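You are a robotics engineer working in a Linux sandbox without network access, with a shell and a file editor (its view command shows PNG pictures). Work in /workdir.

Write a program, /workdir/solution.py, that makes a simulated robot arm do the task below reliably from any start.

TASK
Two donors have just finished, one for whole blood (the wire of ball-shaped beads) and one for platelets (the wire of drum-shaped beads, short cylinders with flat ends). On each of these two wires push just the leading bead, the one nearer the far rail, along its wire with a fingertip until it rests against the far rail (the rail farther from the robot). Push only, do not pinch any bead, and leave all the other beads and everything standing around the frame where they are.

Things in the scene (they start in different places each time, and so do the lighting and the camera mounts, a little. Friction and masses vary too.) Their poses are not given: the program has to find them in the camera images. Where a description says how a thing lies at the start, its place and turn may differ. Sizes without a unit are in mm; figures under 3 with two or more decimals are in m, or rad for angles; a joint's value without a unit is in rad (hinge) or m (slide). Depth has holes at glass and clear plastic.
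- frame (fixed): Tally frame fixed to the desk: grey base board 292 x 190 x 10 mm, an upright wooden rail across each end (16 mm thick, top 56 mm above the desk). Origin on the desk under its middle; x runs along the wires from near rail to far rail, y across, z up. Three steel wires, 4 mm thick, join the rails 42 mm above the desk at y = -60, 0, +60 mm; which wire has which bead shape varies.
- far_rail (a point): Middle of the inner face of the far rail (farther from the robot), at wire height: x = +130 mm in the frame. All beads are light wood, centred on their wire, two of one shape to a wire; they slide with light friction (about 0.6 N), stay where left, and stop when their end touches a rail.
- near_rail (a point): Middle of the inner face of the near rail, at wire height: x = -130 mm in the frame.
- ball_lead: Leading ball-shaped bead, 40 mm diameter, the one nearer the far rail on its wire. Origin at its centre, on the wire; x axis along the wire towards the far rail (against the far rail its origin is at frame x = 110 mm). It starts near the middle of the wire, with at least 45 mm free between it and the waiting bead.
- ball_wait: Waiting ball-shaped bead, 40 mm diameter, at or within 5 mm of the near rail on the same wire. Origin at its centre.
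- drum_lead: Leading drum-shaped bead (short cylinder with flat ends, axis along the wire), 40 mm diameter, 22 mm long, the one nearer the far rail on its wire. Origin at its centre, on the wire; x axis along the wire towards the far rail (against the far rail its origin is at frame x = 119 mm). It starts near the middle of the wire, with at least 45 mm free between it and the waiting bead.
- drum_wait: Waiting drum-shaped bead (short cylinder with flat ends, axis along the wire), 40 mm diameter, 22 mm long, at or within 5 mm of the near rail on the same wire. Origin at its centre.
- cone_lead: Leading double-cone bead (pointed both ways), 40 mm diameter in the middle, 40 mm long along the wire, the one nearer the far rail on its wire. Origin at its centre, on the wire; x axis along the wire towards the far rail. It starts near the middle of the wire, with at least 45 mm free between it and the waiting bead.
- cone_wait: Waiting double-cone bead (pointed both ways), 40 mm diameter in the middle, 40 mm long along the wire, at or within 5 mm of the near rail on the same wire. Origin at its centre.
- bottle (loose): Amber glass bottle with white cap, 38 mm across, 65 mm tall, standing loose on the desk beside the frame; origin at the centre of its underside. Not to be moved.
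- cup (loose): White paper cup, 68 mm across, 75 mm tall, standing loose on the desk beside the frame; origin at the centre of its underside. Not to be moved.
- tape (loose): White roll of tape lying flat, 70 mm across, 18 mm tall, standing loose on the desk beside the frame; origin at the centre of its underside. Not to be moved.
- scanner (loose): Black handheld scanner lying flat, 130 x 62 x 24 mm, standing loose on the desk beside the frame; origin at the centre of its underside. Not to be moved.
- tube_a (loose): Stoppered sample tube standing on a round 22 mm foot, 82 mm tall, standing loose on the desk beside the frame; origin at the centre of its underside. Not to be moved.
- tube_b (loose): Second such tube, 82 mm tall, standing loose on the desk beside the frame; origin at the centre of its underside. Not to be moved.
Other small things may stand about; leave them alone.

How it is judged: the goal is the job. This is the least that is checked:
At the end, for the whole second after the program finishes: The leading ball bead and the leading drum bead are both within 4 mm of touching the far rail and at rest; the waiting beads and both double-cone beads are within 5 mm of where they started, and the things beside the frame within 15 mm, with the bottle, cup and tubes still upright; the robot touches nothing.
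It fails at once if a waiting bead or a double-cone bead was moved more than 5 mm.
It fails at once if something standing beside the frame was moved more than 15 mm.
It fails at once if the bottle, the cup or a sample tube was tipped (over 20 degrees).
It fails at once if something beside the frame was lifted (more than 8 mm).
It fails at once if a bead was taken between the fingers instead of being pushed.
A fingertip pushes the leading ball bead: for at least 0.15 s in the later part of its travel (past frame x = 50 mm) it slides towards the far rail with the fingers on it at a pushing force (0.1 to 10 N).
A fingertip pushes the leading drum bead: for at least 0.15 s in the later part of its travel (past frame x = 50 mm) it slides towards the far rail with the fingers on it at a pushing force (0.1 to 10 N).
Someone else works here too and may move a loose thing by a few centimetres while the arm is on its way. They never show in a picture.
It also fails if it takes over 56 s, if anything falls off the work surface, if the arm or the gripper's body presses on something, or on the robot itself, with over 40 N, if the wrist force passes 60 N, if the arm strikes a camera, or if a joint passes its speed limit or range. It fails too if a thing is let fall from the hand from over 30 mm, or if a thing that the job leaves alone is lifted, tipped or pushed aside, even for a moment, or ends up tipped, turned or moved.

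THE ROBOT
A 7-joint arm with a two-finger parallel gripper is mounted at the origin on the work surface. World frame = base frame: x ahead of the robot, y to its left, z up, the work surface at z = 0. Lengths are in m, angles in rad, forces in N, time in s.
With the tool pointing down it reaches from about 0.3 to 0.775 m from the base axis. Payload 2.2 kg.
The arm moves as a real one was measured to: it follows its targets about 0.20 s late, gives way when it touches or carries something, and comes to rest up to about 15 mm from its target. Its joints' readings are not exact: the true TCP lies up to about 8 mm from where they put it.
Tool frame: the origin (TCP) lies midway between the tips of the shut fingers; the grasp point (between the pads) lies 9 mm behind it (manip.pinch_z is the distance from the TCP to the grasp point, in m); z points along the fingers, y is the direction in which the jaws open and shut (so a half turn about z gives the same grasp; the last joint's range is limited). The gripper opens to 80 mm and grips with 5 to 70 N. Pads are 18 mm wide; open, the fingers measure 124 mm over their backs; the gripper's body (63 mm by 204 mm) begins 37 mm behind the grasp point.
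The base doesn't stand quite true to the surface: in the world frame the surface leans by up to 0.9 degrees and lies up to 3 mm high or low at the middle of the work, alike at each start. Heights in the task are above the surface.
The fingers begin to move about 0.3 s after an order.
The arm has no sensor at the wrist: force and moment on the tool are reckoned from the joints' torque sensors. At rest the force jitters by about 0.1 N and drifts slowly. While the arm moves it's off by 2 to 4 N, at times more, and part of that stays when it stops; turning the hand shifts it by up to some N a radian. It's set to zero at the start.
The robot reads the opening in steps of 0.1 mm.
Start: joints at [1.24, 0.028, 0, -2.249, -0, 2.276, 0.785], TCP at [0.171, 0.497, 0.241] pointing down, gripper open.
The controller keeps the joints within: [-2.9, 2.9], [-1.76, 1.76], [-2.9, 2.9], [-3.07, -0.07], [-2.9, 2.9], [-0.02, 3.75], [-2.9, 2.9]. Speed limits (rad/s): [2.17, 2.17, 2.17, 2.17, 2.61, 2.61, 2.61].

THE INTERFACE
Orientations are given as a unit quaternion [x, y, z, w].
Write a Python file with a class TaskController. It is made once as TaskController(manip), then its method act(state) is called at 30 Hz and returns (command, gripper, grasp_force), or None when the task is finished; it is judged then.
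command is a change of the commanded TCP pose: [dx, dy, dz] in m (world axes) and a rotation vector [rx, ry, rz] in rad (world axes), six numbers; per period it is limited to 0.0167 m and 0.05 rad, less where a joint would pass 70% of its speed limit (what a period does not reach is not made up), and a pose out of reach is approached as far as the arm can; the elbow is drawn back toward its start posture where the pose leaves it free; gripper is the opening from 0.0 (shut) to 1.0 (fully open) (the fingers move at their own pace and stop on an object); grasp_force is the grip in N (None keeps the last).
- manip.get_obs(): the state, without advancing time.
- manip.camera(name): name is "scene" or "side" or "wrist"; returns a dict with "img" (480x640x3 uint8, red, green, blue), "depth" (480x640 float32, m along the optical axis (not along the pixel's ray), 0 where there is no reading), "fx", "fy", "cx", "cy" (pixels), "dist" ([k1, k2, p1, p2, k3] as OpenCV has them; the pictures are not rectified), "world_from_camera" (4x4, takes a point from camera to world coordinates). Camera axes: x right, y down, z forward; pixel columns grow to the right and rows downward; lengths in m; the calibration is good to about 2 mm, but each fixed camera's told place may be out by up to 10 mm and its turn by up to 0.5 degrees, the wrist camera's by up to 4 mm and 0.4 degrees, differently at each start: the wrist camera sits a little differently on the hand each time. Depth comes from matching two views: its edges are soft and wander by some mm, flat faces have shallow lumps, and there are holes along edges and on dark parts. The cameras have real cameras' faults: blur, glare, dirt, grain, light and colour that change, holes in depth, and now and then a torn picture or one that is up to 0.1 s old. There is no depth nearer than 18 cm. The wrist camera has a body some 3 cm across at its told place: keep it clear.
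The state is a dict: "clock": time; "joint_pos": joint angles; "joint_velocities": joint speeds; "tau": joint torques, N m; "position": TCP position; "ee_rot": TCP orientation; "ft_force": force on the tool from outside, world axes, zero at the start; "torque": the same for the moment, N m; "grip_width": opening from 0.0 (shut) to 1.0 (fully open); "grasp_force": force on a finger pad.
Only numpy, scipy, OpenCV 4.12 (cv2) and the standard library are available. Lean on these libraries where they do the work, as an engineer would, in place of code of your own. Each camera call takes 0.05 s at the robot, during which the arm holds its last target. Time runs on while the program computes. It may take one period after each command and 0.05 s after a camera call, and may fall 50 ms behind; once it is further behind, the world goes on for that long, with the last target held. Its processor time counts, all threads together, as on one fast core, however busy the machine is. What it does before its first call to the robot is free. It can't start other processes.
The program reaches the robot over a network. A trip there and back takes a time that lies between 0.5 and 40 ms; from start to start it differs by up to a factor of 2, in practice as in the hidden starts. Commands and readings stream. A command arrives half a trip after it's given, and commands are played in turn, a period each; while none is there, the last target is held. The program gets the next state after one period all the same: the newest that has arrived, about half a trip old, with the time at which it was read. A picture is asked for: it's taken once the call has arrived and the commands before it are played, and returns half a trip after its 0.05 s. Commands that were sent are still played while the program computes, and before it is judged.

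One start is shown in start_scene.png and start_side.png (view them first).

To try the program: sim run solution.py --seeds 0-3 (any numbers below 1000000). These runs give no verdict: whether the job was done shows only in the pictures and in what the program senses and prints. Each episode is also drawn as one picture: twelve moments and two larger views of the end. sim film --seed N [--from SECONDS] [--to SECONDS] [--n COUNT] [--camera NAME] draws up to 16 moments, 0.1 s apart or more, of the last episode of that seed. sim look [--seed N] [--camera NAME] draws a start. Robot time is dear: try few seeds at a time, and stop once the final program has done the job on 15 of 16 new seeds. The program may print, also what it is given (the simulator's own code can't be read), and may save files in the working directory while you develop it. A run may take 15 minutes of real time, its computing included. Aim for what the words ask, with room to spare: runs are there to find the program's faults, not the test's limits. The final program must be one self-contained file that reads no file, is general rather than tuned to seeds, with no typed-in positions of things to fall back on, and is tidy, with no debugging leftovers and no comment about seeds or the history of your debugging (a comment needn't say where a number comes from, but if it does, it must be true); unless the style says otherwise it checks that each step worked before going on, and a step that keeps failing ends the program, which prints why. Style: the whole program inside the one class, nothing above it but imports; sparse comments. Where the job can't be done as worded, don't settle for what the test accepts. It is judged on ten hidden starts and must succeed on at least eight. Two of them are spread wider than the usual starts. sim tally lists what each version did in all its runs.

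View /workdir/start_scene.png

View /workdir/start_side.png

```bash
cd /workdir; ls -la; sim --help; sim run --help; nproc; python3 -c "import matplotlib; print(matplotlib.__version__)"
```

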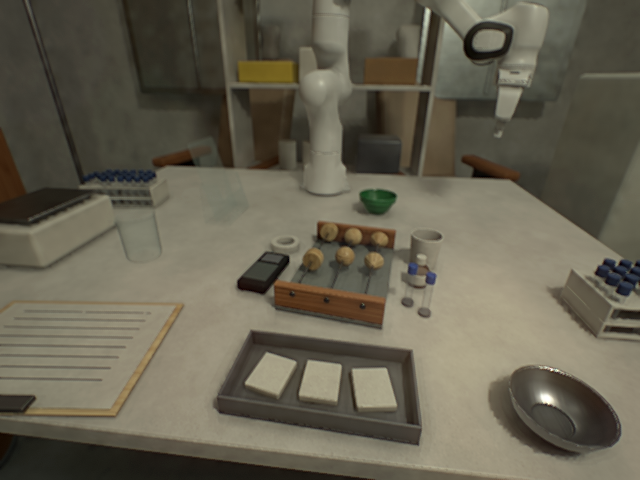

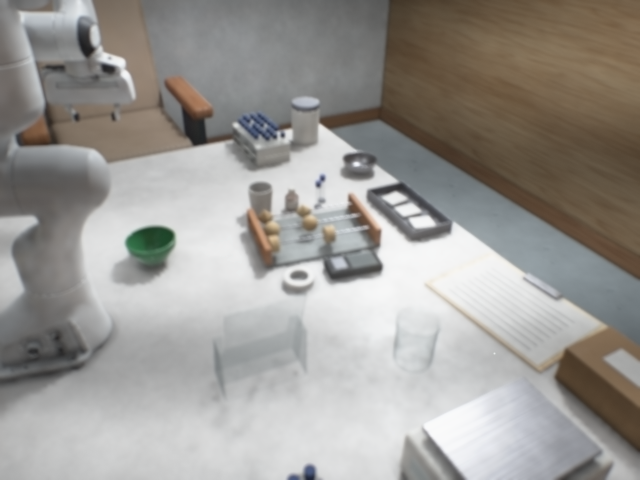

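```text
total 612
drwxr-xr-x  3 agent agent   4096 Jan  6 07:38 .
drwxr-xr-x 23 root  root    4096 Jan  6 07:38 ..
drwxr-xr-x  2 agent agent   4096 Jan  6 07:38 pics
-rw-r--r--  1 agent agent 327681 Jan  1  1970 start_scene.png
-rw-r--r--  1 agent agent 280177 Jan  1  1970 start_side.png
usage: sim [-h] {run,look,film,tally} ...

positional arguments:
  {run,look,film,tally}

options:
  -h, --help            show this help message and exit
usage: sim run [-h] [--seeds SEEDS] [--film] program

positional arguments:
  program

options:
  -h, --help     show this help message and exit
  --seeds SEEDS
  --film
4
Traceback (most recent call last):
  File "<string>", line 1, in <module>
    import matplotlib; print(matplotlib.__version__)
    ^^^^^^^^^^^^^^^^^
ModuleNotFoundError: No module named 'matplotlib'
```

```bash
cd /workdir; sim look --help; sim film --help; for s in 1 2 3; do sim look --seed $s; done; sim look --seed 1 --camera wrist; ls pics; python3 -c "import cv2,scipy,numpy;print(cv2.__version__,scipy.__version__,numpy.__version__)"
```

```text
usage: sim look [-h] [--seed SEED] [--camera CAMERA]

options:
  -h, --help       show this help message and exit
  --seed SEED
  --camera CAMERA
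usage: sim film [-h] [--seed SEED] [--from START] [--to STOP] [--n N]
                [--camera CAMERA]

options:
  -h, --help       show this help message and exit
  --seed SEED
  --from START
  --to STOP
  --n N
  --camera CAMERA
picture: /workdir/pics/look_1.png
picture: /workdir/pics/look_2.png
picture: /workdir/pics/look_3.png
picture: /workdir/pics/look_4.png
look_1.png
look_2.png
look_3.png
look_4.png
4.12.0 1.16.1 2.3.5
```

View /workdir/pics/look_1.png

View /workdir/pics/look_2.png

View /workdir/pics/look_3.png

View /workdir/pics/look_4.png

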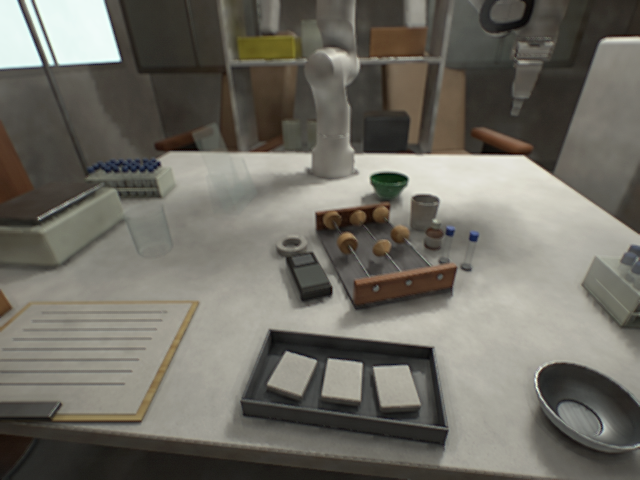

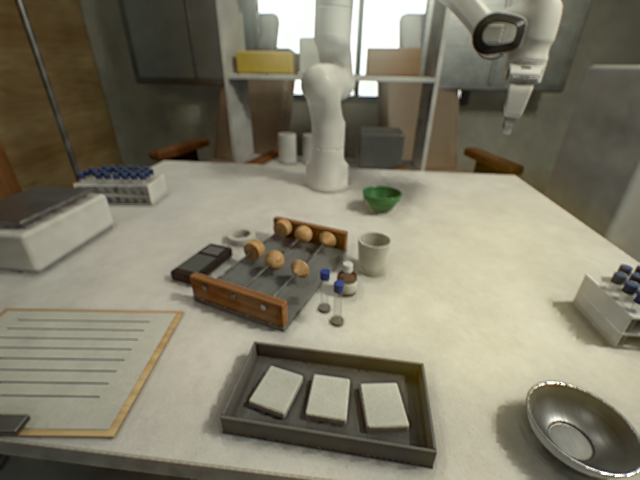

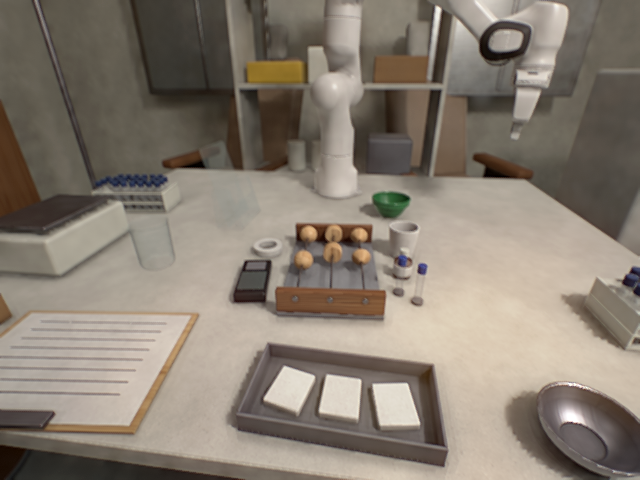

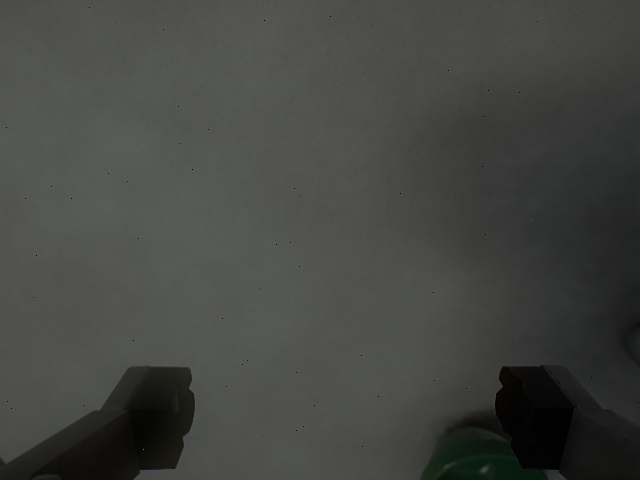

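```bash
mkdir -p /workdir/d; cd /workdir; cat > probe.py <<'E'
import numpy as np, pickle, time, os
from scipy.spatial.transform import Rotation as R
class TaskController:
    def __init__(s,m):
        s.m=m; s.g=s.run(); s.log=[]; s.pics=[]
        print([a for a in dir(m) if not a.startswith('_')], m.pinch_z)
    def act(s,st):
        s.st=st
        if not s.log: s.p=np.array(st['position']); s.r=R.from_quat(st['ee_rot']); print(st)
        s.log.append((dict(st),s.p.copy(),s.r.as_quat()))
        return next(s.g,None)
    def snap(s,n):
        s.pics.append((n,s.m.camera(n),s.m.get_obs()))
    def go(s,p,yaw,T,w=30):
        r1=R.from_euler('z',yaw)*R.from_euler('x',np.pi)
        p0=s.p.copy(); r0=s.r; rv=(r1*r0.inv()).as_rotvec(); n=int(T*30)
        for i in range(1,n+1):
            u=i/n; u=u*u*(3-2*u)
            pn=p0+(np.array(p)-p0)*u; rn=R.from_rotvec(rv*u)*r0
            c=np.r_[pn-s.p,(rn*s.r.inv()).as_rotvec()]; s.p=pn; s.r=rn
            yield c,0.,20
        for i in range(w): yield np.zeros(6),0.,20
        print(p,np.round(s.st['position']-s.p,4),np.round((R.from_quat(s.st['ee_rot'])*s.r.inv()).as_rotvec(),4),np.round(s.st['ft_force'],2))
    def run(s):
        for n in('scene','side','wrist'): s.snap(n)
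        yield from s.go([.48,0.0,.26],0,3)
        for n in('scene','side','wrist'): s.snap(n)
        yield from s.go([.48,0.0,.18],0,1)
        s.snap('wrist')
        yield from s.go([.48,0.0,.13],0,1)
        for n in('scene','side','wrist'): s.snap(n)
        k=len(os.listdir('/workdir/d'))
        pickle.dump((s.pics,s.log),open('/workdir/d/p%d_%d.pkl'%(k,os.getpid()),'wb'))
E
sim run probe.py --seeds 1; ls d
```

```text
seed 1: ran (9.93 s)
  peaks (forces smoothed over 0.04 s; joint_speed as a share of its limit): {'wrist_N': 0.63, 'joint_speed': 0.23}
  printed:
    ['MotionError', 'camera', 'get_obs', 'pinch_z'] 0.0088
    {'clock': 0.0, 'joint_pos': array([ 1.23990036e+00,  2.83757804e-02,  1.00461100e-04, -2.24896990e+00,
            4.65628875e-07,  2.27618913e+00,  7.85399254e-01]), 'joint_velocities': array([-0.0017904 ,  0.00011796,  0.00240856,  0.00172889,  0.00150053,
            0.00191561,  0.00096932]), 'tau': array([-6.98253270e-02, -2.93967307e+01, -3.61505591e-02,  2.08988445e+01,
            4.78721929e-01,  2.27697729e+00,  2.33127267e-02]), 'position': array([0.17045623, 0.49635881, 0.2406827 ]), 'ee_rot': array([ 8.13878834e-01,  5.81034344e-01, -4.71577246e-04,  3.34695588e-04]), 'ft_force': array([0., 0., 0.]), 'torque': array([ 0.00252793, -0.00578379,  0.00171119]), 'grasp_force': 0.0, 'grip_width': 1.000136645962733}
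    [0.48, 0.0, 0.26] [-0.0029 -0.0003 -0.0027] [-0.0135 -0.0132 -0.0087] [-6.36  2.36 -0.34]
    [0.48, 0.0, 0.18] [-0.0015 -0.0004 -0.0007] [-0.0161  0.0144 -0.0078] [-6.74  1.16  2.25]
    [0.48, 0.0, 0.13] [-0.0017  0.     -0.0001] [-0.0124  0.0137 -0.0075] [-6.42  0.53  1.94]
seed 1 drawn, picture: /workdir/pics/film_1_1.png
1 run
p0_1134.pkl
```

```bash
cd /workdir; cat > v.py <<'E'
import pickle,sys,cv2,numpy as np
from scipy.spatial.transform import Rotation as R
np.set_printoptions(precision=4,suppress=True,linewidth=150)
pics,log=pickle.load(open(sys.argv[1],'rb'))
rows=[]
for n,c,o in pics:
    print(n,c['fx'],c['fy'],c['cx'],c['cy'],c['dist'],c.keys()); print(c['world_from_camera'])
    if n=='wrist':
        T=np.eye(4);T[:3,:3]=R.from_quat(o['ee_rot']).as_matrix();T[:3,3]=o['position']
        print('tool_from_cam',np.linalg.inv(T)@c['world_from_camera'])
        d=cv2.applyColorMap(np.clip((c['depth']-.15)/.3*255,0,255).astype('u1'),cv2.COLORMAP_TURBO)
        rows.append(np.hstack([c['img'][...,::-1],d]))
cv2.imwrite('pics/v.png',np.vstack(rows[1:]))
E
python3 v.py d/p0*
```

View /workdir/pics/v.png

View /workdir/pics/film_1_1.png

```text
scene 330.26666666666665 330.26666666666665 319.5 239.5 [-0.0033  0.0014  0.      0.      0.    ] dict_keys(['img', 'depth', 'fx', 'fy', 'cx', 'cy', 'dist', 'world_from_camera'])
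[[-0.1108  0.5058 -0.8555  1.1478]
 [ 0.9938  0.0487 -0.1     0.0814]
 [-0.0089 -0.8613 -0.508   0.3884]
 [ 0.      0.      0.      1.    ]]
side 535.51 535.51 319.5 239.5 [0. 0. 0. 0. 0.] dict_keys(['img', 'depth', 'fx', 'fy', 'cx', 'cy', 'dist', 'world_from_camera'])
[[ 0.8833 -0.2642  0.3873  0.0472]
 [-0.4687 -0.479   0.7422 -0.8949]
 [-0.0106 -0.8371 -0.5469  0.7373]
 [ 0.      0.      0.      1.    ]]
wrist 422.9333333333333 422.9333333333333 319.09999999999997 233.36666666666667 [0.0232 0.     0.     0.     0.    ] dict_keys(['img', 'depth', 'fx', 'fy', 'cx', 'cy', 'dist', 'world_from_camera'])
[[ 0.9453 -0.3065 -0.1116  0.188 ]
 [-0.3262 -0.8869 -0.3272  0.5707]
 [ 0.0013  0.3457 -0.9383  0.3331]
 [ 0.      0.      0.      1.    ]]
tool_from_cam [[-0.0015 -0.9387 -0.3446  0.0759]
 [ 1.     -0.0018  0.0007 -0.0076]
 [-0.0013 -0.3446  0.9387 -0.0925]
 [ 0.      0.      0.      1.    ]]
scene 330.26666666666665 330.26666666666665 319.5 239.5 [-0.0033  0.0014  0.      0.      0.    ] dict_keys(['img', 'depth', 'fx', 'fy', 'cx', 'cy', 'dist', 'world_from_camera'])
[[-0.1108  0.5058 -0.8555  1.1478]
 [ 0.9938  0.0487 -0.1     0.0814]
 [-0.0089 -0.8613 -0.508   0.3884]
 [ 0.      0.      0.      1.    ]]
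side 535.51 535.51 319.5 239.5 [0. 0. 0. 0. 0.] dict_keys(['img', 'depth', 'fx', 'fy', 'cx', 'cy', 'dist', 'world_from_camera'])
[[ 0.8833 -0.2642  0.3873  0.0472]
 [-0.4687 -0.479   0.7422 -0.8949]
 [-0.0106 -0.8371 -0.5469  0.7373]
 [ 0.      0.      0.      1.    ]]
wrist 422.9333333333333 422.9333333333333 319.09999999999997 233.36666666666667 [0.0232 0.     0.     0.     0.    ] dict_keys(['img', 'depth', 'fx', 'fy', 'cx', 'cy', 'dist', 'world_from_camera'])
[[-0.0103 -0.9431 -0.3324  0.5518]
 [-0.9998  0.0147 -0.0106  0.0079]
 [ 0.0149  0.3322 -0.9431  0.3506]
 [ 0.      0.      0.      1.    ]]
tool_from_cam [[-0.0015 -0.9388 -0.3445  0.0759]
 [ 1.     -0.0018  0.0006 -0.0076]
 [-0.0012 -0.3445  0.9388 -0.0926]
 [ 0.      0.      0.      1.    ]]
wrist 422.9333333333333 422.9333333333333 319.09999999999997 233.36666666666667 [0.0232 0.     0.     0.     0.    ] dict_keys(['img', 'depth', 'fx', 'fy', 'cx', 'cy', 'dist', 'world_from_camera'])
[[-0.0091 -0.9336 -0.3581  0.5558]
 [-0.9998  0.0148 -0.013   0.0081]
 [ 0.0175  0.3579 -0.9336  0.2706]
 [ 0.      0.      0.      1.    ]]
tool_from_cam [[-0.0015 -0.9387 -0.3446  0.0759]
 [ 1.     -0.0018  0.0008 -0.0076]
 [-0.0013 -0.3446  0.9387 -0.0926]
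 [ 0.      0.      0.      1.    ]]
scene 330.26666666666665 330.26666666666665 319.5 239.5 [-0.0033  0.0014  0.      0.      0.    ] dict_keys(['img', 'depth', 'fx', 'fy', 'cx', 'cy', 'dist', 'world_from_camera'])
[[-0.1108  0.5058 -0.8555  1.1478]
 [ 0.9938  0.0487 -0.1     0.0814]
 [-0.0089 -0.8613 -0.508   0.3884]
 [ 0.      0.      0.      1.    ]]
side 535.51 535.51 319.5 239.5 [0. 0. 0. 0. 0.] dict_keys(['img', 'depth', 'fx', 'fy', 'cx', 'cy', 'dist', 'world_from_camera'])
[[ 0.8833 -0.2642  0.3873  0.0472]
 [-0.4687 -0.479   0.7422 -0.8949]
 [-0.0106 -0.8371 -0.5469  0.7373]
 [ 0.      0.      0.      1.    ]]
wrist 422.9333333333333 422.9333333333333 319.09999999999997 233.36666666666667 [0.0232 0.     0.     0.     0.    ] dict_keys(['img', 'depth', 'fx', 'fy', 'cx', 'cy', 'dist', 'world_from_camera'])
[[-0.0089 -0.9339 -0.3575  0.5555]
 [-0.9999  0.0131 -0.0093  0.0082]
 [ 0.0134  0.3574 -0.9339  0.2213]
 [ 0.      0.      0.      1.    ]]
tool_from_cam [[-0.0014 -0.9387 -0.3446  0.0759]
 [ 1.     -0.0018  0.0008 -0.0076]
 [-0.0014 -0.3446  0.9387 -0.0926]
 [ 0.      0.      0.      1.    ]]
```

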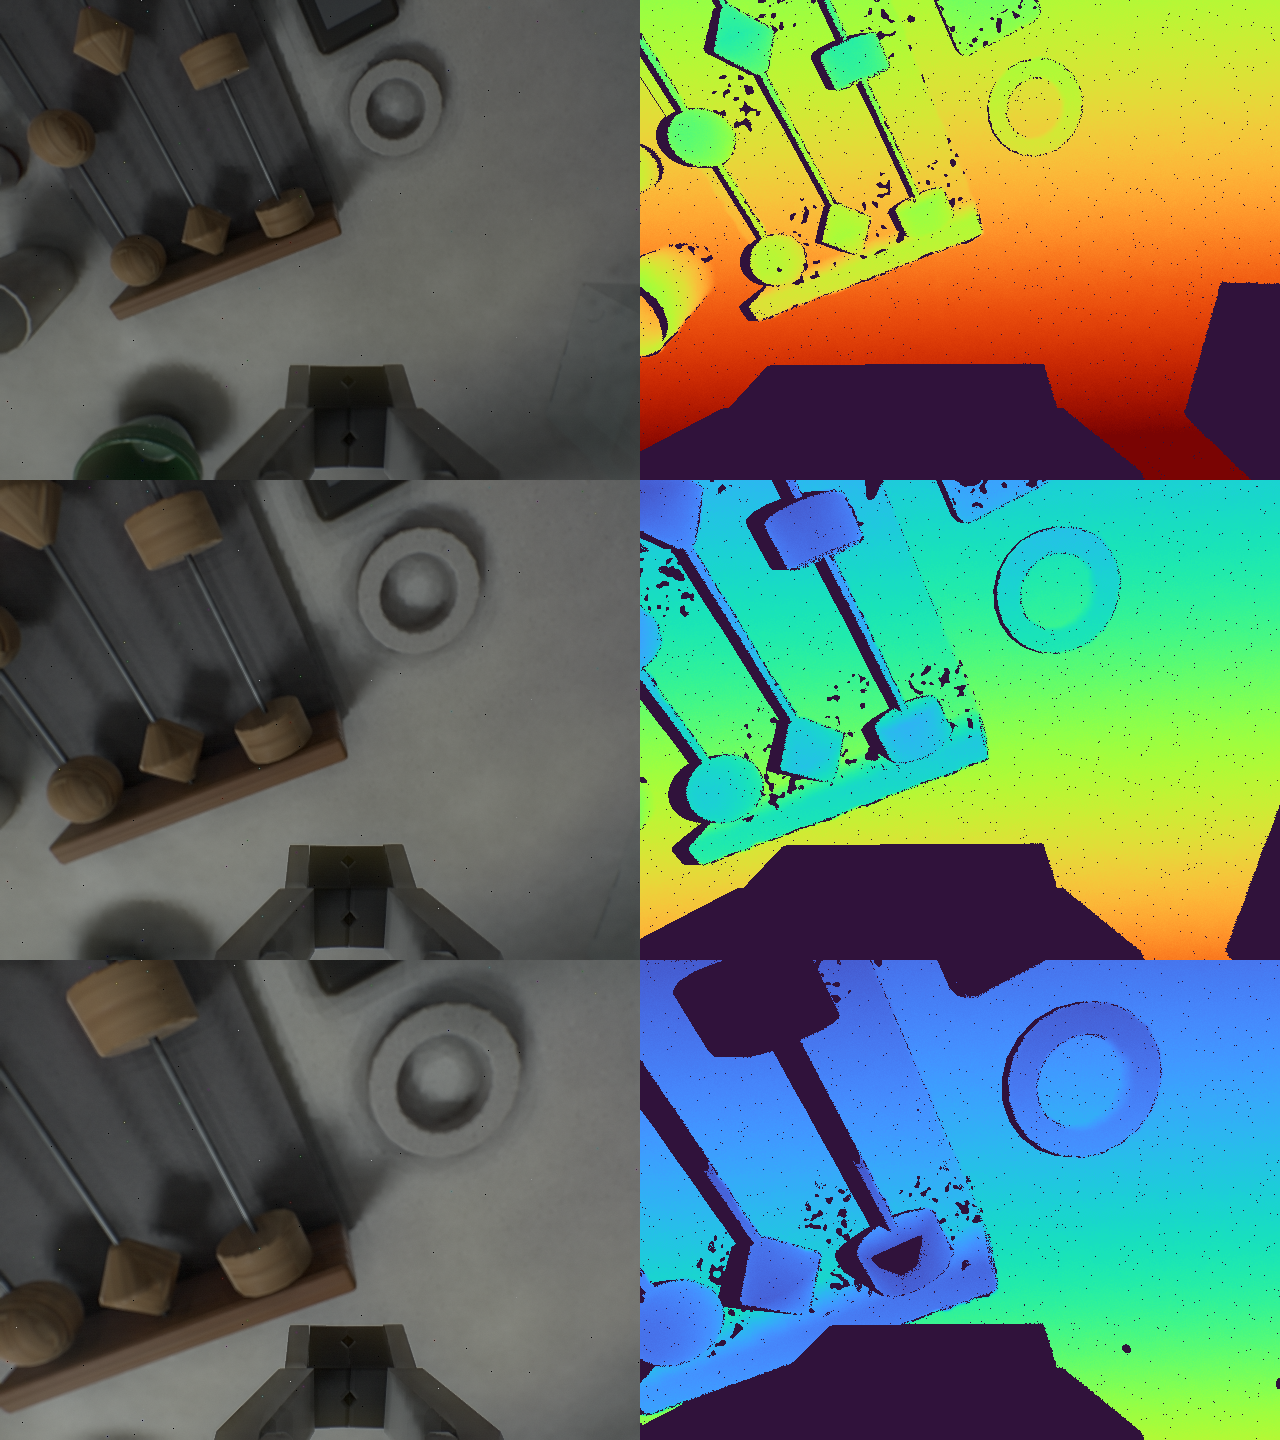

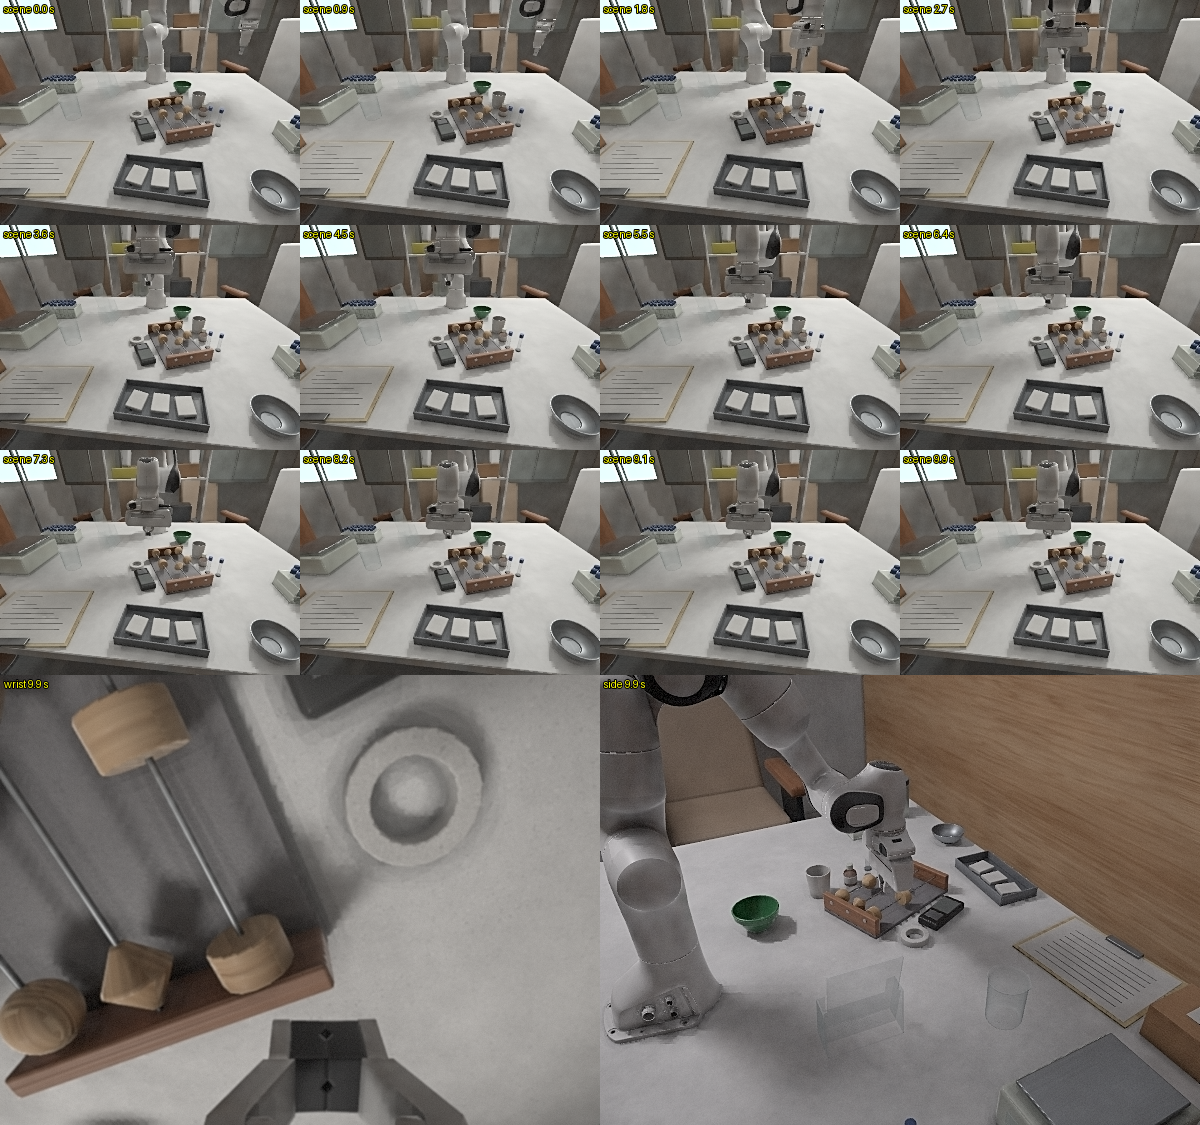

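```bash
cd /workdir; cat > v2.py <<'E'
import pickle,sys,cv2,numpy as np
from scipy.spatial.transform import Rotation as R
np.set_printoptions(precision=4,suppress=True,linewidth=150)
pics,log=pickle.load(open(sys.argv[1],'rb'))
for i in range(0,len(log),6):
    st,p,q=log[i]; pd=log[max(0,i-6)][1]
    print(round(st['clock'],2),p,(st['position']-pd)*1000,st['ft_force'].round(1),round(st['grip_width'],3))
def cloud(c):
    v,u=np.mgrid[:480,:640]
    K=np.array([[c['fx'],0,c['cx']],[0,c['fy'],c['cy']],[0,0,1]])
    xy=cv2.undistortPoints(np.dstack([u,v]).reshape(-1,1,2).astype('f4'),K,np.array(c['dist'])).reshape(-1,2)
    d=c['depth'].ravel(); P=np.c_[xy*d[:,None],d]; T=c['world_from_camera']
    return (P@T[:3,:3].T+T[:3,3])[d>0],c['img'].reshape(-1,3)[d>0]
out=[]
for k in (0,1,5):
    P,C=cloud(pics[k][1]); o=np.argsort(P[:,2]); P=P[o];C=C[o]
    m=(P[:,0]>.25)&(P[:,0]<.85)&(abs(P[:,1])<.3)&(P[:,2]<.15)
    im=np.zeros((300,300,3),'u1'); h=im.copy()
    i=((P[m,0]-.25)*500).astype(int);j=((P[m,1]+.3)*500).astype(int)
    im[i,j]=C[m,::-1]; h[i,j]=cv2.applyColorMap(np.clip((P[m,2]+.02)*2550,0,255).astype('u1')[:,None],cv2.COLORMAP_TURBO)[:,0]
    out.append(cv2.resize(np.vstack([im,h]),None,fx=1.6,fy=1.6,interpolation=0))
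cv2.imwrite('pics/v.png',np.hstack(out))
for k in (2,5,6,9):
    P,C=cloud(pics[k][1]); m=abs(P[:,2]-np.percentile(P[:,2],30))<.006
    for _ in range(3):
        a=np.linalg.lstsq(np.c_[P[m,:2]-[.5,0],np.ones(m.sum())],P[m,2],rcond=None)[0]; r=P[:,2]-np.c_[P[:,:2]-[.5,0],np.ones(len(P))]@a; m=abs(r)<.004
    print(a,r[m].std())
E
python3 v2.py d/p0*
```

View /workdir/pics/v.png

```text
0.0 [0.1705 0.4964 0.2407] [0. 0. 0.] [0. 0. 0.] 1.0
0.38 [0.1744 0.49   0.2409] [ 0.0021 -0.0205 -0.0196] [-0.   0.1 -0. ] 1.0
0.58 [0.1855 0.4722 0.2416] [-0.3823  2.727  -2.4876] [-0.6  0.7  0.4] 0.932
0.78 [0.2026 0.4447 0.2427] [ 2.2615  5.3823 -6.1759] [-1.4  2.2 -1.1] 0.692
0.98 [0.2248 0.4093 0.2441] [ 4.78    6.132  -6.2534] [-1.5  2.9  0.8] 0.443
1.18 [0.2507 0.3677 0.2457] [ 5.8134  5.9518 -5.2135] [-0.6  2.2  0.6] 0.194
1.38 [0.2794 0.3216 0.2475] [ 7.109   4.8548 -4.5502] [-1.1  1.1  2. ] 0.009
1.58 [0.3098 0.273  0.2494] [ 8.1244  3.4163 -4.1609] [-1.1  1.6 -0.4] 0.005
1.78 [0.3407 0.2234 0.2513] [ 8.3628  2.0151 -3.7902] [-3.3  0.5 -0.2] 0.005
1.98 [0.371  0.1747 0.2532] [ 7.7022  0.8395 -3.3478] [-2.9  0.8  1.3] 0.005
2.18 [0.3997 0.1287 0.255 ] [ 4.6927 -0.3966 -3.8983] [-4.9  0.2 -1.7] 0.005
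2.38 [0.4257 0.0871 0.2566] [-1.9872 -1.1615 -3.5049] [-4.7  2.3 -1.2] 0.005
2.58 [0.4478 0.0516 0.258 ] [-5.4636 -0.6132 -0.3956] [-5.2  1.4 -0.8] 0.005
2.78 [0.465  0.0241 0.2591] [-6.4794 -0.8689  0.1298] [-6.3  2.1 -0.8] 0.005
2.98 [0.4761 0.0063 0.2598] [-6.3054 -1.1236 -0.5698] [-7.3  1.2 -0.1] 0.005
3.18 [0.48 0.   0.26] [-5.3593 -1.0612 -1.674 ] [-6.2  1.8  0.1] 0.005
3.38 [0.48 0.   0.26] [-3.8401 -1.4968 -2.719 ] [-6.9  1.8  0.3] 0.005
3.58 [0.48 0.   0.26] [-2.8895 -0.3904 -3.0635] [-6.3  2.3  0.1] 0.005
3.78 [0.48 0.   0.26] [-2.8935  0.0796 -2.9127] [-6.3  2.2 -0.3] 0.005
3.98 [0.48 0.   0.26] [-2.9089 -0.2075 -2.752 ] [-6.4  2.3 -0.2] 0.005
4.18 [0.48 0.   0.26] [-2.9298 -0.2835 -2.7499] [-6.4  2.4 -0.3] 0.005
4.58 [0.48   0.     0.2517] [-3.0065 -0.3778 -3.089 ] [-6.3  2.4 -0.2] 0.005
4.78 [0.48   0.     0.2318] [-3.8531 -0.3216 -0.2009] [-6.5  2.5  1.3] 0.005
4.97 [0.48   0.     0.2082] [-2.5812 -0.2395  3.0594] [-5.6  0.5  1.4] 0.005
5.17 [0.48   0.     0.1883] [-2.3927 -0.0932  2.013 ] [-5.6  1.9  2.4] 0.005
5.38 [0.48 0.   0.18] [-2.3853 -0.1246  0.9497] [-5.6  2.   1.8] 0.005
5.58 [0.48 0.   0.18] [-1.8711 -0.3139 -0.1954] [-5.7  1.1  2. ] 0.005
5.78 [0.48 0.   0.18] [-1.5378 -0.4189 -0.6874] [-6.4  1.2  2.3] 0.005
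5.97 [0.48 0.   0.18] [-1.4771 -0.4523 -0.6803] [-6.6  1.1  2.2] 0.005
6.17 [0.48 0.   0.18] [-1.4704 -0.4153 -0.6918] [-6.6  1.1  2.3] 0.005
6.38 [0.48 0.   0.18] [-1.4688 -0.3908 -0.7023] [-6.7  1.2  2.3] 0.005
6.64 [0.48   0.     0.1748] [-1.3905 -0.4058 -0.6862] [-6.6  1.2  2.3] 0.005
6.84 [0.48   0.     0.1624] [-1.047  -0.2692  1.8277] [-6.3  1.8  2.2] 0.005
7.04 [0.48   0.     0.1476] [-1.6466 -0.1489  2.7554] [-4.4  1.2  1.8] 0.005
7.24 [0.48   0.     0.1352] [-2.0513 -0.0786  2.1435] [-6.1  0.3  1.2] 0.005
7.44 [0.48 0.   0.13] [-1.9194 -0.0974  1.4588] [-7.1  0.4  1.2] 0.005
7.64 [0.48 0.   0.13] [-1.9069 -0.1797  0.2885] [-6.6  0.6  1.4] 0.005
7.84 [0.48 0.   0.13] [-1.7381 -0.1576 -0.0916] [-6.5  0.7  1.8] 0.005
8.04 [0.48 0.   0.13] [-1.6949 -0.0921 -0.0987] [-6.4  0.4  1.9] 0.005
8.24 [0.48 0.   0.13] [-1.69   -0.0231 -0.1184] [-6.3  0.6  1.9] 0.005
8.44 [0.48 0.   0.13] [-1.6904  0.0417 -0.1367] [-6.4  0.5  1.9] 0.005
[0.0128 0.0225 0.0003] 0.0007537688521323738
[0.0186 0.0004 0.0041] 0.0007946147412188807
[0.0183 0.0019 0.0039] 0.0007179293378189327
[0.0181 0.0032 0.0039] 0.0006836040874079395
```

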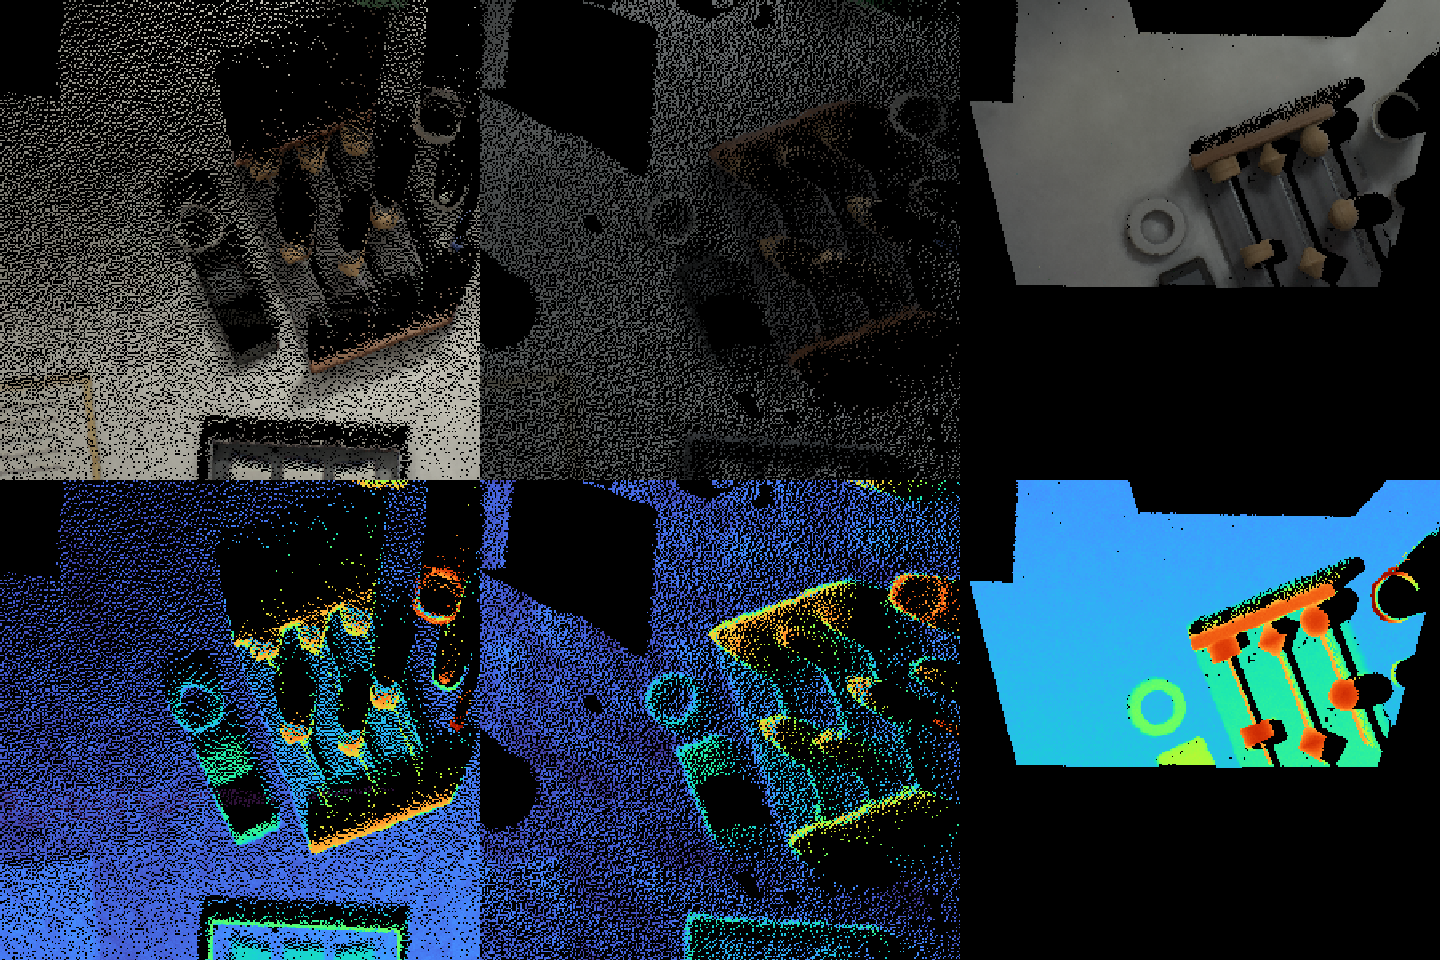

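```bash
cd /workdir; cat > solution.py <<'E'
from collections import deque
from itertools import permutations

import cv2
import numpy as np
from scipy.optimize import least_squares
from scipy.spatial.transform import Rotation


class TaskController:
    """Slides the leading ball and drum beads to the far rail with the back of one shut finger.

    The hand's long side is kept along the wire, so its body stays over the frame.
    """

    class Failure(Exception):
        pass

    DT = 1 / 30
    LAG_PERIODS = 7
    TRIM_GAIN = 2.0
    TRIM_LIMIT = np.array([0.02, 0.02, 0.02, 0.05, 0.05, 0.05])
    LAST_START = 42.0
    TRIES = 3

    # Frame coordinates: x along the wires, z up from the desk.
    RAIL_X = 0.130
    RAIL_HALF = np.array([0.008, 0.095, 0.028])
    WIRE_Y = (-0.06, 0.0, 0.06)
    WIRE_Z = 0.042
    RADIUS = 0.020
    HALF_LENGTH = {"ball": 0.020, "drum": 0.011, "cone": 0.020}

    LOOK_Z = 0.23
    HOVER_Z = 0.095
    PUSH_Z = 0.052
    FINGER_HALF = 0.015
    GAP_OK = 0.002

    def __init__(self, manip):
        self.manip = manip
        self.rays = {}
        self.state = None
        self.frame = None
        self.beads = {}
        self.steps = self.run()

    def act(self, state):
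        self.state = state
        try:
            return next(self.steps, None)
        except self.Failure as why:
            print(f"Stopped: {why}")
            return None

    # Task

    def run(self):
        yaw = Rotation.from_quat(self.state["ee_rot"]).as_euler("xyz")[2]
        self.ref = np.r_[self.state["position"], yaw]
        self.past = deque([self.ref] * self.LAG_PERIODS, self.LAG_PERIODS)
        self.trim = np.zeros(6)

        yield from self.locate()
        yield from self.survey()
        start = dict(self.beads)
        for shape in ("ball", "drum"):
            tries = 0
            while self.gap(shape) > self.GAP_OK:
                if tries == self.TRIES or self.state["clock"] > self.LAST_START:
                    raise self.Failure(f"the {shape} is still {self.gap(shape) * 1000:.1f} mm from the far rail")
                yield from self.push(shape, overrun=0.005 + 0.003 * tries)
                yield from self.survey()
                self.check_undisturbed(start)
                tries += 1
        print("Done: " + ", ".join(f"{s} {self.gap(s) * 1000:.1f} mm" for s in ("ball", "drum")) + " from the far rail")

    def gap(self, shape):
        return self.RAIL_X - self.HALF_LENGTH[shape] - self.beads[shape][2]

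    def check_undisturbed(self, start):
        for shape, (y, waiting, leading) in self.beads.items():
            y0, waiting0, leading0 = start[shape]
            if y != y0:
                raise self.Failure("two looks disagree on which wire has which beads")
            if abs(waiting - waiting0) > 0.005 or (shape == "cone" and abs(leading - leading0) > 0.005):
                raise self.Failure(f"a {shape} bead that should stay has moved")

    def locate(self):
        for name in ("scene", "side") * self.TRIES:
            self.frame = self.match_rails(*self.wood_points(name))
            if self.frame is not None:
                return
            yield from self.hold(0.2)
        raise self.Failure("the fixed cameras do not show the frame")

    def survey(self):
        for shift in (0.0, 0.0, 0.02, -0.02, 0.0):
            yield from self.move(self.pose(shift, 0.01, self.LOOK_Z), 0.25)
            yield from self.hold(0.6)
            if self.measure():
                return
        raise self.Failure("the wrist camera does not show the frame and its six beads clearly")

    def push(self, shape, overrun):
        y, waiting, leading = self.beads[shape]
        half = self.HALF_LENGTH[shape]
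        back = half if shape == "drum" else np.sqrt(self.RADIUS**2 - (self.PUSH_Z - self.WIRE_Z) ** 2)
        reach = back + self.FINGER_HALF
        entry = max(leading - reach - 0.012, (waiting + leading) / 2)
        end = self.RAIL_X - half - reach

        yield from self.move(self.pose(entry, y, self.HOVER_Z), 0.15)
        if (yield from self.settle()) and (yield from self.guarded(self.pose(entry, y, self.PUSH_Z), 0.04, 9.0)):
            yield from self.settle()
            slow = max(entry, end - 0.014)
            if (yield from self.guarded(self.pose(slow, y, self.PUSH_Z), 0.045, 10.0)):
                yield from self.guarded(self.pose(end + overrun, y, self.PUSH_Z), 0.012, 4.0, free_axis=True)
            here = self.to_frame(self.state["position"])[0]
            yield from self.move(self.pose(max(entry, here - 0.012), y, self.PUSH_Z + 0.002), 0.04)
        yield from self.move(self.ref + [0, 0, self.HOVER_Z - self.PUSH_Z, 0], 0.10)

    # Motion

    def pose(self, x, y, z):
        """TCP position and yaw for a point of the frame, with the jaws' axis along the wires."""
        axes, origin = self.frame
        return np.r_[origin + axes @ [x, y, z], np.arctan2(axes[1, 0], axes[0, 0]) + np.pi / 2]

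    def to_frame(self, points):
        axes, origin = self.frame
        return (points - origin) @ axes

    def error(self, ref):
        wanted = Rotation.from_euler("xyz", [np.pi, 0, ref[3]])
        turn = wanted * Rotation.from_quat(self.state["ee_rot"]).inv()
        return np.r_[ref[:3] - self.state["position"], turn.as_rotvec()]

    def step(self, ref, free=None):
        """One command towards ref, integrating out the arm's error except along `free`."""
        error = self.error(self.past[0])
        if free is not None:
            error[:3] -= free * (free @ error[:3])
        trim = np.clip(self.trim + self.TRIM_GAIN * self.DT * error, -self.TRIM_LIMIT, self.TRIM_LIMIT)
        change = ref - self.ref
        command = np.r_[change[:3], 0, 0, change[3]] + trim - self.trim
        self.ref, self.trim = ref, trim
        self.past.append(ref)
        return command, 0.0, 10.0

    def hold(self, seconds):
        for _ in range(round(seconds / self.DT)):
            yield self.step(self.ref)

    def move(self, goal, speed):
        start = self.ref
        seconds = max(np.linalg.norm((goal - start)[:3]) / speed + 0.25, abs(goal[3] - start[3]) / 0.6)
        for u in np.linspace(0, 1, round(seconds / self.DT) + 1)[1:]:
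            yield self.step(start + (goal - start) * u * u * (3 - 2 * u))

    def settle(self):
        yield from self.hold(0.3)
        for _ in range(45):
            if np.linalg.norm(self.error(self.ref)[:3]) < 0.001:
                break
            yield self.step(self.ref)
        return np.linalg.norm(self.error(self.ref)[:3]) < 0.003

    def guarded(self, goal, speed, limit, free_axis=False):
        """Straight move at constant speed; returns False if it met more than `limit` newtons."""
        start = self.ref
        length = np.linalg.norm((goal - start)[:3])
        if length < 1e-4:
            return True
        direction = (goal - start)[:3] / length
        count = int(np.ceil(length / speed / self.DT))
        forces = deque([self.state["ft_force"]] * 4, 4)
        base = forces[0]
        for i in range(1, count + self.LAG_PERIODS + 1):
            yield self.step(start + (goal - start) * min(i / count, 1), direction if free_axis else None)
            forces.append(self.state["ft_force"])
            if (base - np.mean(forces, axis=0)) @ direction > limit:
                return False
        return True

    # Vision

    def wood_points(self, name):
        """World points of wood-coloured things of about the frame's height, and the desk plane."""
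        shot = self.manip.camera(name)
        depth = shot["depth"]
        if name not in self.rays:
            pixels = np.mgrid[: depth.shape[0], : depth.shape[1]][::-1].reshape(2, -1).T
            matrix = np.array([[shot["fx"], 0, shot["cx"]], [0, shot["fy"], shot["cy"]], [0, 0, 1]])
            xy = cv2.undistortPoints(pixels[:, None].astype(np.float32), matrix, np.asarray(shot["dist"], float))
            self.rays[name] = np.c_[xy[:, 0], np.ones(len(xy))].reshape(*depth.shape, 3)
        valid = depth > 0
        if name == "wrist":
            valid &= cv2.morphologyEx(depth, cv2.MORPH_GRADIENT, np.ones((3, 3), np.uint8)) < 0.008
        pose = np.asarray(shot["world_from_camera"])
        points = (self.rays[name][valid] * depth[valid, None]) @ pose[:3, :3].T + pose[:3, 3]
        colours = cv2.blur(shot["img"], (3, 3))[valid].astype(float)

        in_reach = (points[:, 0] > 0.1) & (np.hypot(points[:, 0], points[:, 1]) < 0.9)
        points, colours = points[in_reach], colours[in_reach]
        design = np.c_[points[:, :2], np.ones(len(points))]
        plane = np.zeros(3)
        for band in (0.025, 0.012, 0.006, 0.004):
            desk = np.flatnonzero(np.abs(points[:, 2] - design @ plane) < band)[::10]
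            if len(desk) < 100:
                return points[:0], plane
            plane = np.linalg.lstsq(design[desk], points[desk, 2], rcond=None)[0]
        height = points[:, 2] - design @ plane
        red, _, blue = (colours / (np.median(colours[desk], axis=0) + 1)).T
        return points[(height > 0.025) & (height < 0.075) & (blue < 0.8 * red)], plane

    def match_rails(self, points, plane):
        """Rough frame pose (axes, origin) from a top view of the wood, or None."""
        cell, size, corner = 0.004, (225, 450), np.array([0.0, -0.9])
        seen = np.zeros(size, np.float32)
        seen[tuple(((points[:, :2] - corner) / cell).astype(int).T)] = 1
        seen = cv2.dilate(seen, np.ones((3, 3), np.uint8))
        gx, gy = np.mgrid[-48:49, -48:49] * cell
        best = (0.0, None, None)
        for yaw in np.radians(np.arange(-75, 76, 3)):
            x, y = gx * np.cos(yaw) + gy * np.sin(yaw), gy * np.cos(yaw) - gx * np.sin(yaw)
            scores = []
            for side in (-1, 1):
                across = side * x - self.RAIL_X - self.RAIL_HALF[0]
                rail = (np.abs(across) < self.RAIL_HALF[0]) & (np.abs(y) < self.RAIL_HALF[1])
                outside = (across > 0) & (across < 0.025) & (np.abs(y) < 0.11) & ~rail
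                kernel = rail / rail.sum() - 0.3 * outside / outside.sum()
                scores.append(cv2.filter2D(seen, -1, kernel.astype(np.float32), borderType=cv2.BORDER_CONSTANT))
            score = np.minimum(*scores) + 0.5 * np.maximum(*scores)
            if score.max() > best[0]:
                best = (score.max(), yaw, np.unravel_index(score.argmax(), size))
        score, yaw, index = best
        if score < 0.7:
            return None
        xy = corner + (np.array(index) + 0.5) * cell
        along = np.array([np.cos(yaw), np.sin(yaw)])
        along *= np.sign(along @ xy)
        normal = [-plane[0], -plane[1], 1]
        turn, _ = Rotation.align_vectors([normal, [*along, 0]], [[0, 0, 1], [1, 0, 0]], weights=[np.inf, 1])
        return turn.as_matrix(), np.r_[xy, plane @ [*xy, 1]]

    @staticmethod
    def box_distance(excess):
        return np.linalg.norm(np.maximum(excess, 0), axis=-1) + np.minimum(excess.max(axis=-1), 0)

    def rail_distance(self, local):
        offset = np.c_[np.abs(local[:, 0]), local[:, 1:]] - [self.RAIL_X + self.RAIL_HALF[0], 0, self.RAIL_HALF[2]]
        return self.box_distance(np.abs(offset) - self.RAIL_HALF)

    def bead_distance(self, local, shape, x, y):
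        axial, radial = np.broadcast_arrays(np.abs(local[:, 0] - x), np.hypot(local[:, 1] - y, local[:, 2] - self.WIRE_Z))
        if shape == "ball":
            return np.hypot(axial, radial) - self.RADIUS
        if shape == "cone":
            return (axial + radial - self.RADIUS) / np.sqrt(2)
        return self.box_distance(np.stack([axial - self.HALF_LENGTH[shape], radial - self.RADIUS], axis=-1))

    def identify(self, local):
        """{shape: (wire y, waiting x, leading x)} for the best of the six arrangements, or None."""
        xs = np.arange(-0.124, 0.125, 0.002)
        fits = {}
        for y in self.WIRE_Y:
            near = local[(np.abs(local[:, 1] - y) < 0.026) & (np.abs(local[:, 0]) < self.RAIL_X - 0.003)]
            if len(near) < 40:
                return None
            for shape in self.HALF_LENGTH:
                votes = np.exp(-((self.bead_distance(near, shape, xs[:, None], y) / 0.002) ** 2)).sum(axis=1)
                waiting, leading = np.argmax(votes * (xs < -0.08)), np.argmax(votes * (xs > -0.065))
                fits[shape, y] = ((votes[waiting] + votes[leading]) / len(near), xs[waiting], xs[leading])
        order = max(permutations(self.HALF_LENGTH), key=lambda o: sum(fits[k][0] for k in zip(o, self.WIRE_Y)))
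        self.fits = fits
        return {shape: (y, *fits[shape, y][1:]) for shape, y in zip(order, self.WIRE_Y)}

    def measure(self):
        """Fits the rails and six beads to one wrist picture; returns whether the fit can be trusted."""
        points, plane = self.wood_points("wrist")
        frame = self.match_rails(points, plane)
        if frame is None:
            return False
        self.frame = axes, origin = frame
        local = self.to_frame(points)
        local = local[(np.abs(local[:, 0]) < 0.155) & (np.abs(local[:, 1]) < 0.105)]
        local = local[:: max(1, len(local) // 3000)]

        def shifted(p):
            return (local - p[:3]) @ Rotation.from_rotvec(p[3:6]).as_matrix()

        def distances(p):
            moved = shifted(p)
            parts = [self.rail_distance(moved)]
            for (shape, (y, _, _)), pair in zip(beads.items(), p[6:].reshape(3, 2)):
                parts += [self.bead_distance(moved, shape, x, y) for x in pair]
            return np.array(parts)

        p = np.zeros(12)
        for _ in range(2):
            beads = self.identify(shifted(p))
            if beads is None:
                return False
            p[6:] = [x for bead in beads.values() for x in bead[1:]]
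            p = least_squares(lambda q: distances(q).min(axis=0), p, loss="cauchy", f_scale=0.001, max_nfev=15, ftol=1e-4).x

        final = distances(p)
        part, close = final.argmin(axis=0), np.abs(final.min(axis=0)) < 0.002
        self.quality = [(int(np.sum(part == i)), round(float(close[part == i].mean()), 2)) for i in range(7)]
        if any(np.sum(close & (part == i)) < max(25, 0.6 * np.sum(part == i)) for i in range(7)):
            return False
        self.frame = axes @ Rotation.from_rotvec(p[3:6]).as_matrix(), origin + axes @ p[:3]
        self.beads = {shape: (bead[0], *pair) for (shape, bead), pair in zip(beads.items(), p[6:].reshape(3, 2))}
        return True
E
cat > off.py <<'E'
import pickle,sys,time,numpy as np
from solution import TaskController as T
np.set_printoptions(precision=4,suppress=True,linewidth=150)
pics,log=pickle.load(open(sys.argv[1],'rb'))[:2]
class M:
    def camera(s,n): return s.c
m=M(); t=T(m)
for n,c,o in pics[:5]:
    if n=='wrist': continue
    m.c=c; t0=time.time(); f=t.match_rails(*t.wood_points(n)); print(n,time.time()-t0, None if f is None else (f[1],f[0][:,0]))
E
python3 off.py d/p0*
cat > mkdev.py <<'E'
import sys
src=open('solution.py').read().replace('class TaskController:','class Base:')
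src+='''
import pickle,os,time
class Cam:
    def __init__(s,m): s.m=m; s.pics=[]
    def camera(s,n):
        c=s.m.camera(n); s.pics.append((n,c,dict(s.t.state))); return c
class TaskController(Base):
    EXTRA=%s
    def __init__(s,m):
        c=Cam(m); c.t=s; super().__init__(c); s.log=[]; s.ev=[]
    def act(s,st):
        r=super().act(st)
        s.log.append((dict(st),s.ref.copy(),s.trim.copy(),s.past[0].copy(),s.frame))
        if r is None:
            f='/workdir/d/r%%d.pkl'%%(time.time()*100%%1e8); print(f)
            pickle.dump((s.manip.pics,s.log,s.ev),open(f,'wb'))
        return r
    def measure(s,*a):
        r=super().measure(*a)
        print('%%.1f'%%s.state['clock'],r,np.round(s.frame[1]*1000,1),np.round(Rotation.from_matrix(s.frame[0]).as_euler('xyz',degrees=True),2),{k:np.round(np.array(v)*1000,1).tolist() for k,v in s.beads.items()},getattr(s,'quality',''))
        s.ev.append(('m',s.state['clock'],s.frame,dict(s.beads),len(s.manip.pics)-1))
        return r
    def guarded(s,*a,**k):
        t=s.state['clock']
        r=yield from super().guarded(*a,**k)
        print('  guarded %%.1f-%%.1f'%%(t,s.state['clock']),r,np.round(s.to_frame(s.state['position'])*1000,1),np.round(s.to_frame(a[0][:3])*1000,1))
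        s.ev.append(('g',t,s.state['clock'],r))
        return r
    def settle(s):
        r=yield from super().settle()
        if not r: print('  not settled',s.error(s.ref))
        if s.EXTRA: s.manip.camera('wrist'); s.ev.append(('s',s.state['clock'],s.frame,dict(s.beads),len(s.manip.pics)-1))
        return r
'''%sys.argv[1]
open('dev.py','w').write(src)
E
python3 mkdev.py True
```

```text
scene 0.7149648666381836 (array([ 0.55 ,  0.126, -0.006]), array([0.9336, 0.3583, 0.0072]))
side 0.684046745300293 (array([ 0.538 ,  0.126 , -0.0066]), array([0.9511, 0.309 , 0.0014]))
scene 0.6574203968048096 (array([ 0.55 ,  0.13 , -0.006]), array([0.9336, 0.3583, 0.0073]))
side 0.6509411334991455 (array([ 0.542 ,  0.118 , -0.0066]), array([0.9336, 0.3584, 0.0019]))
```

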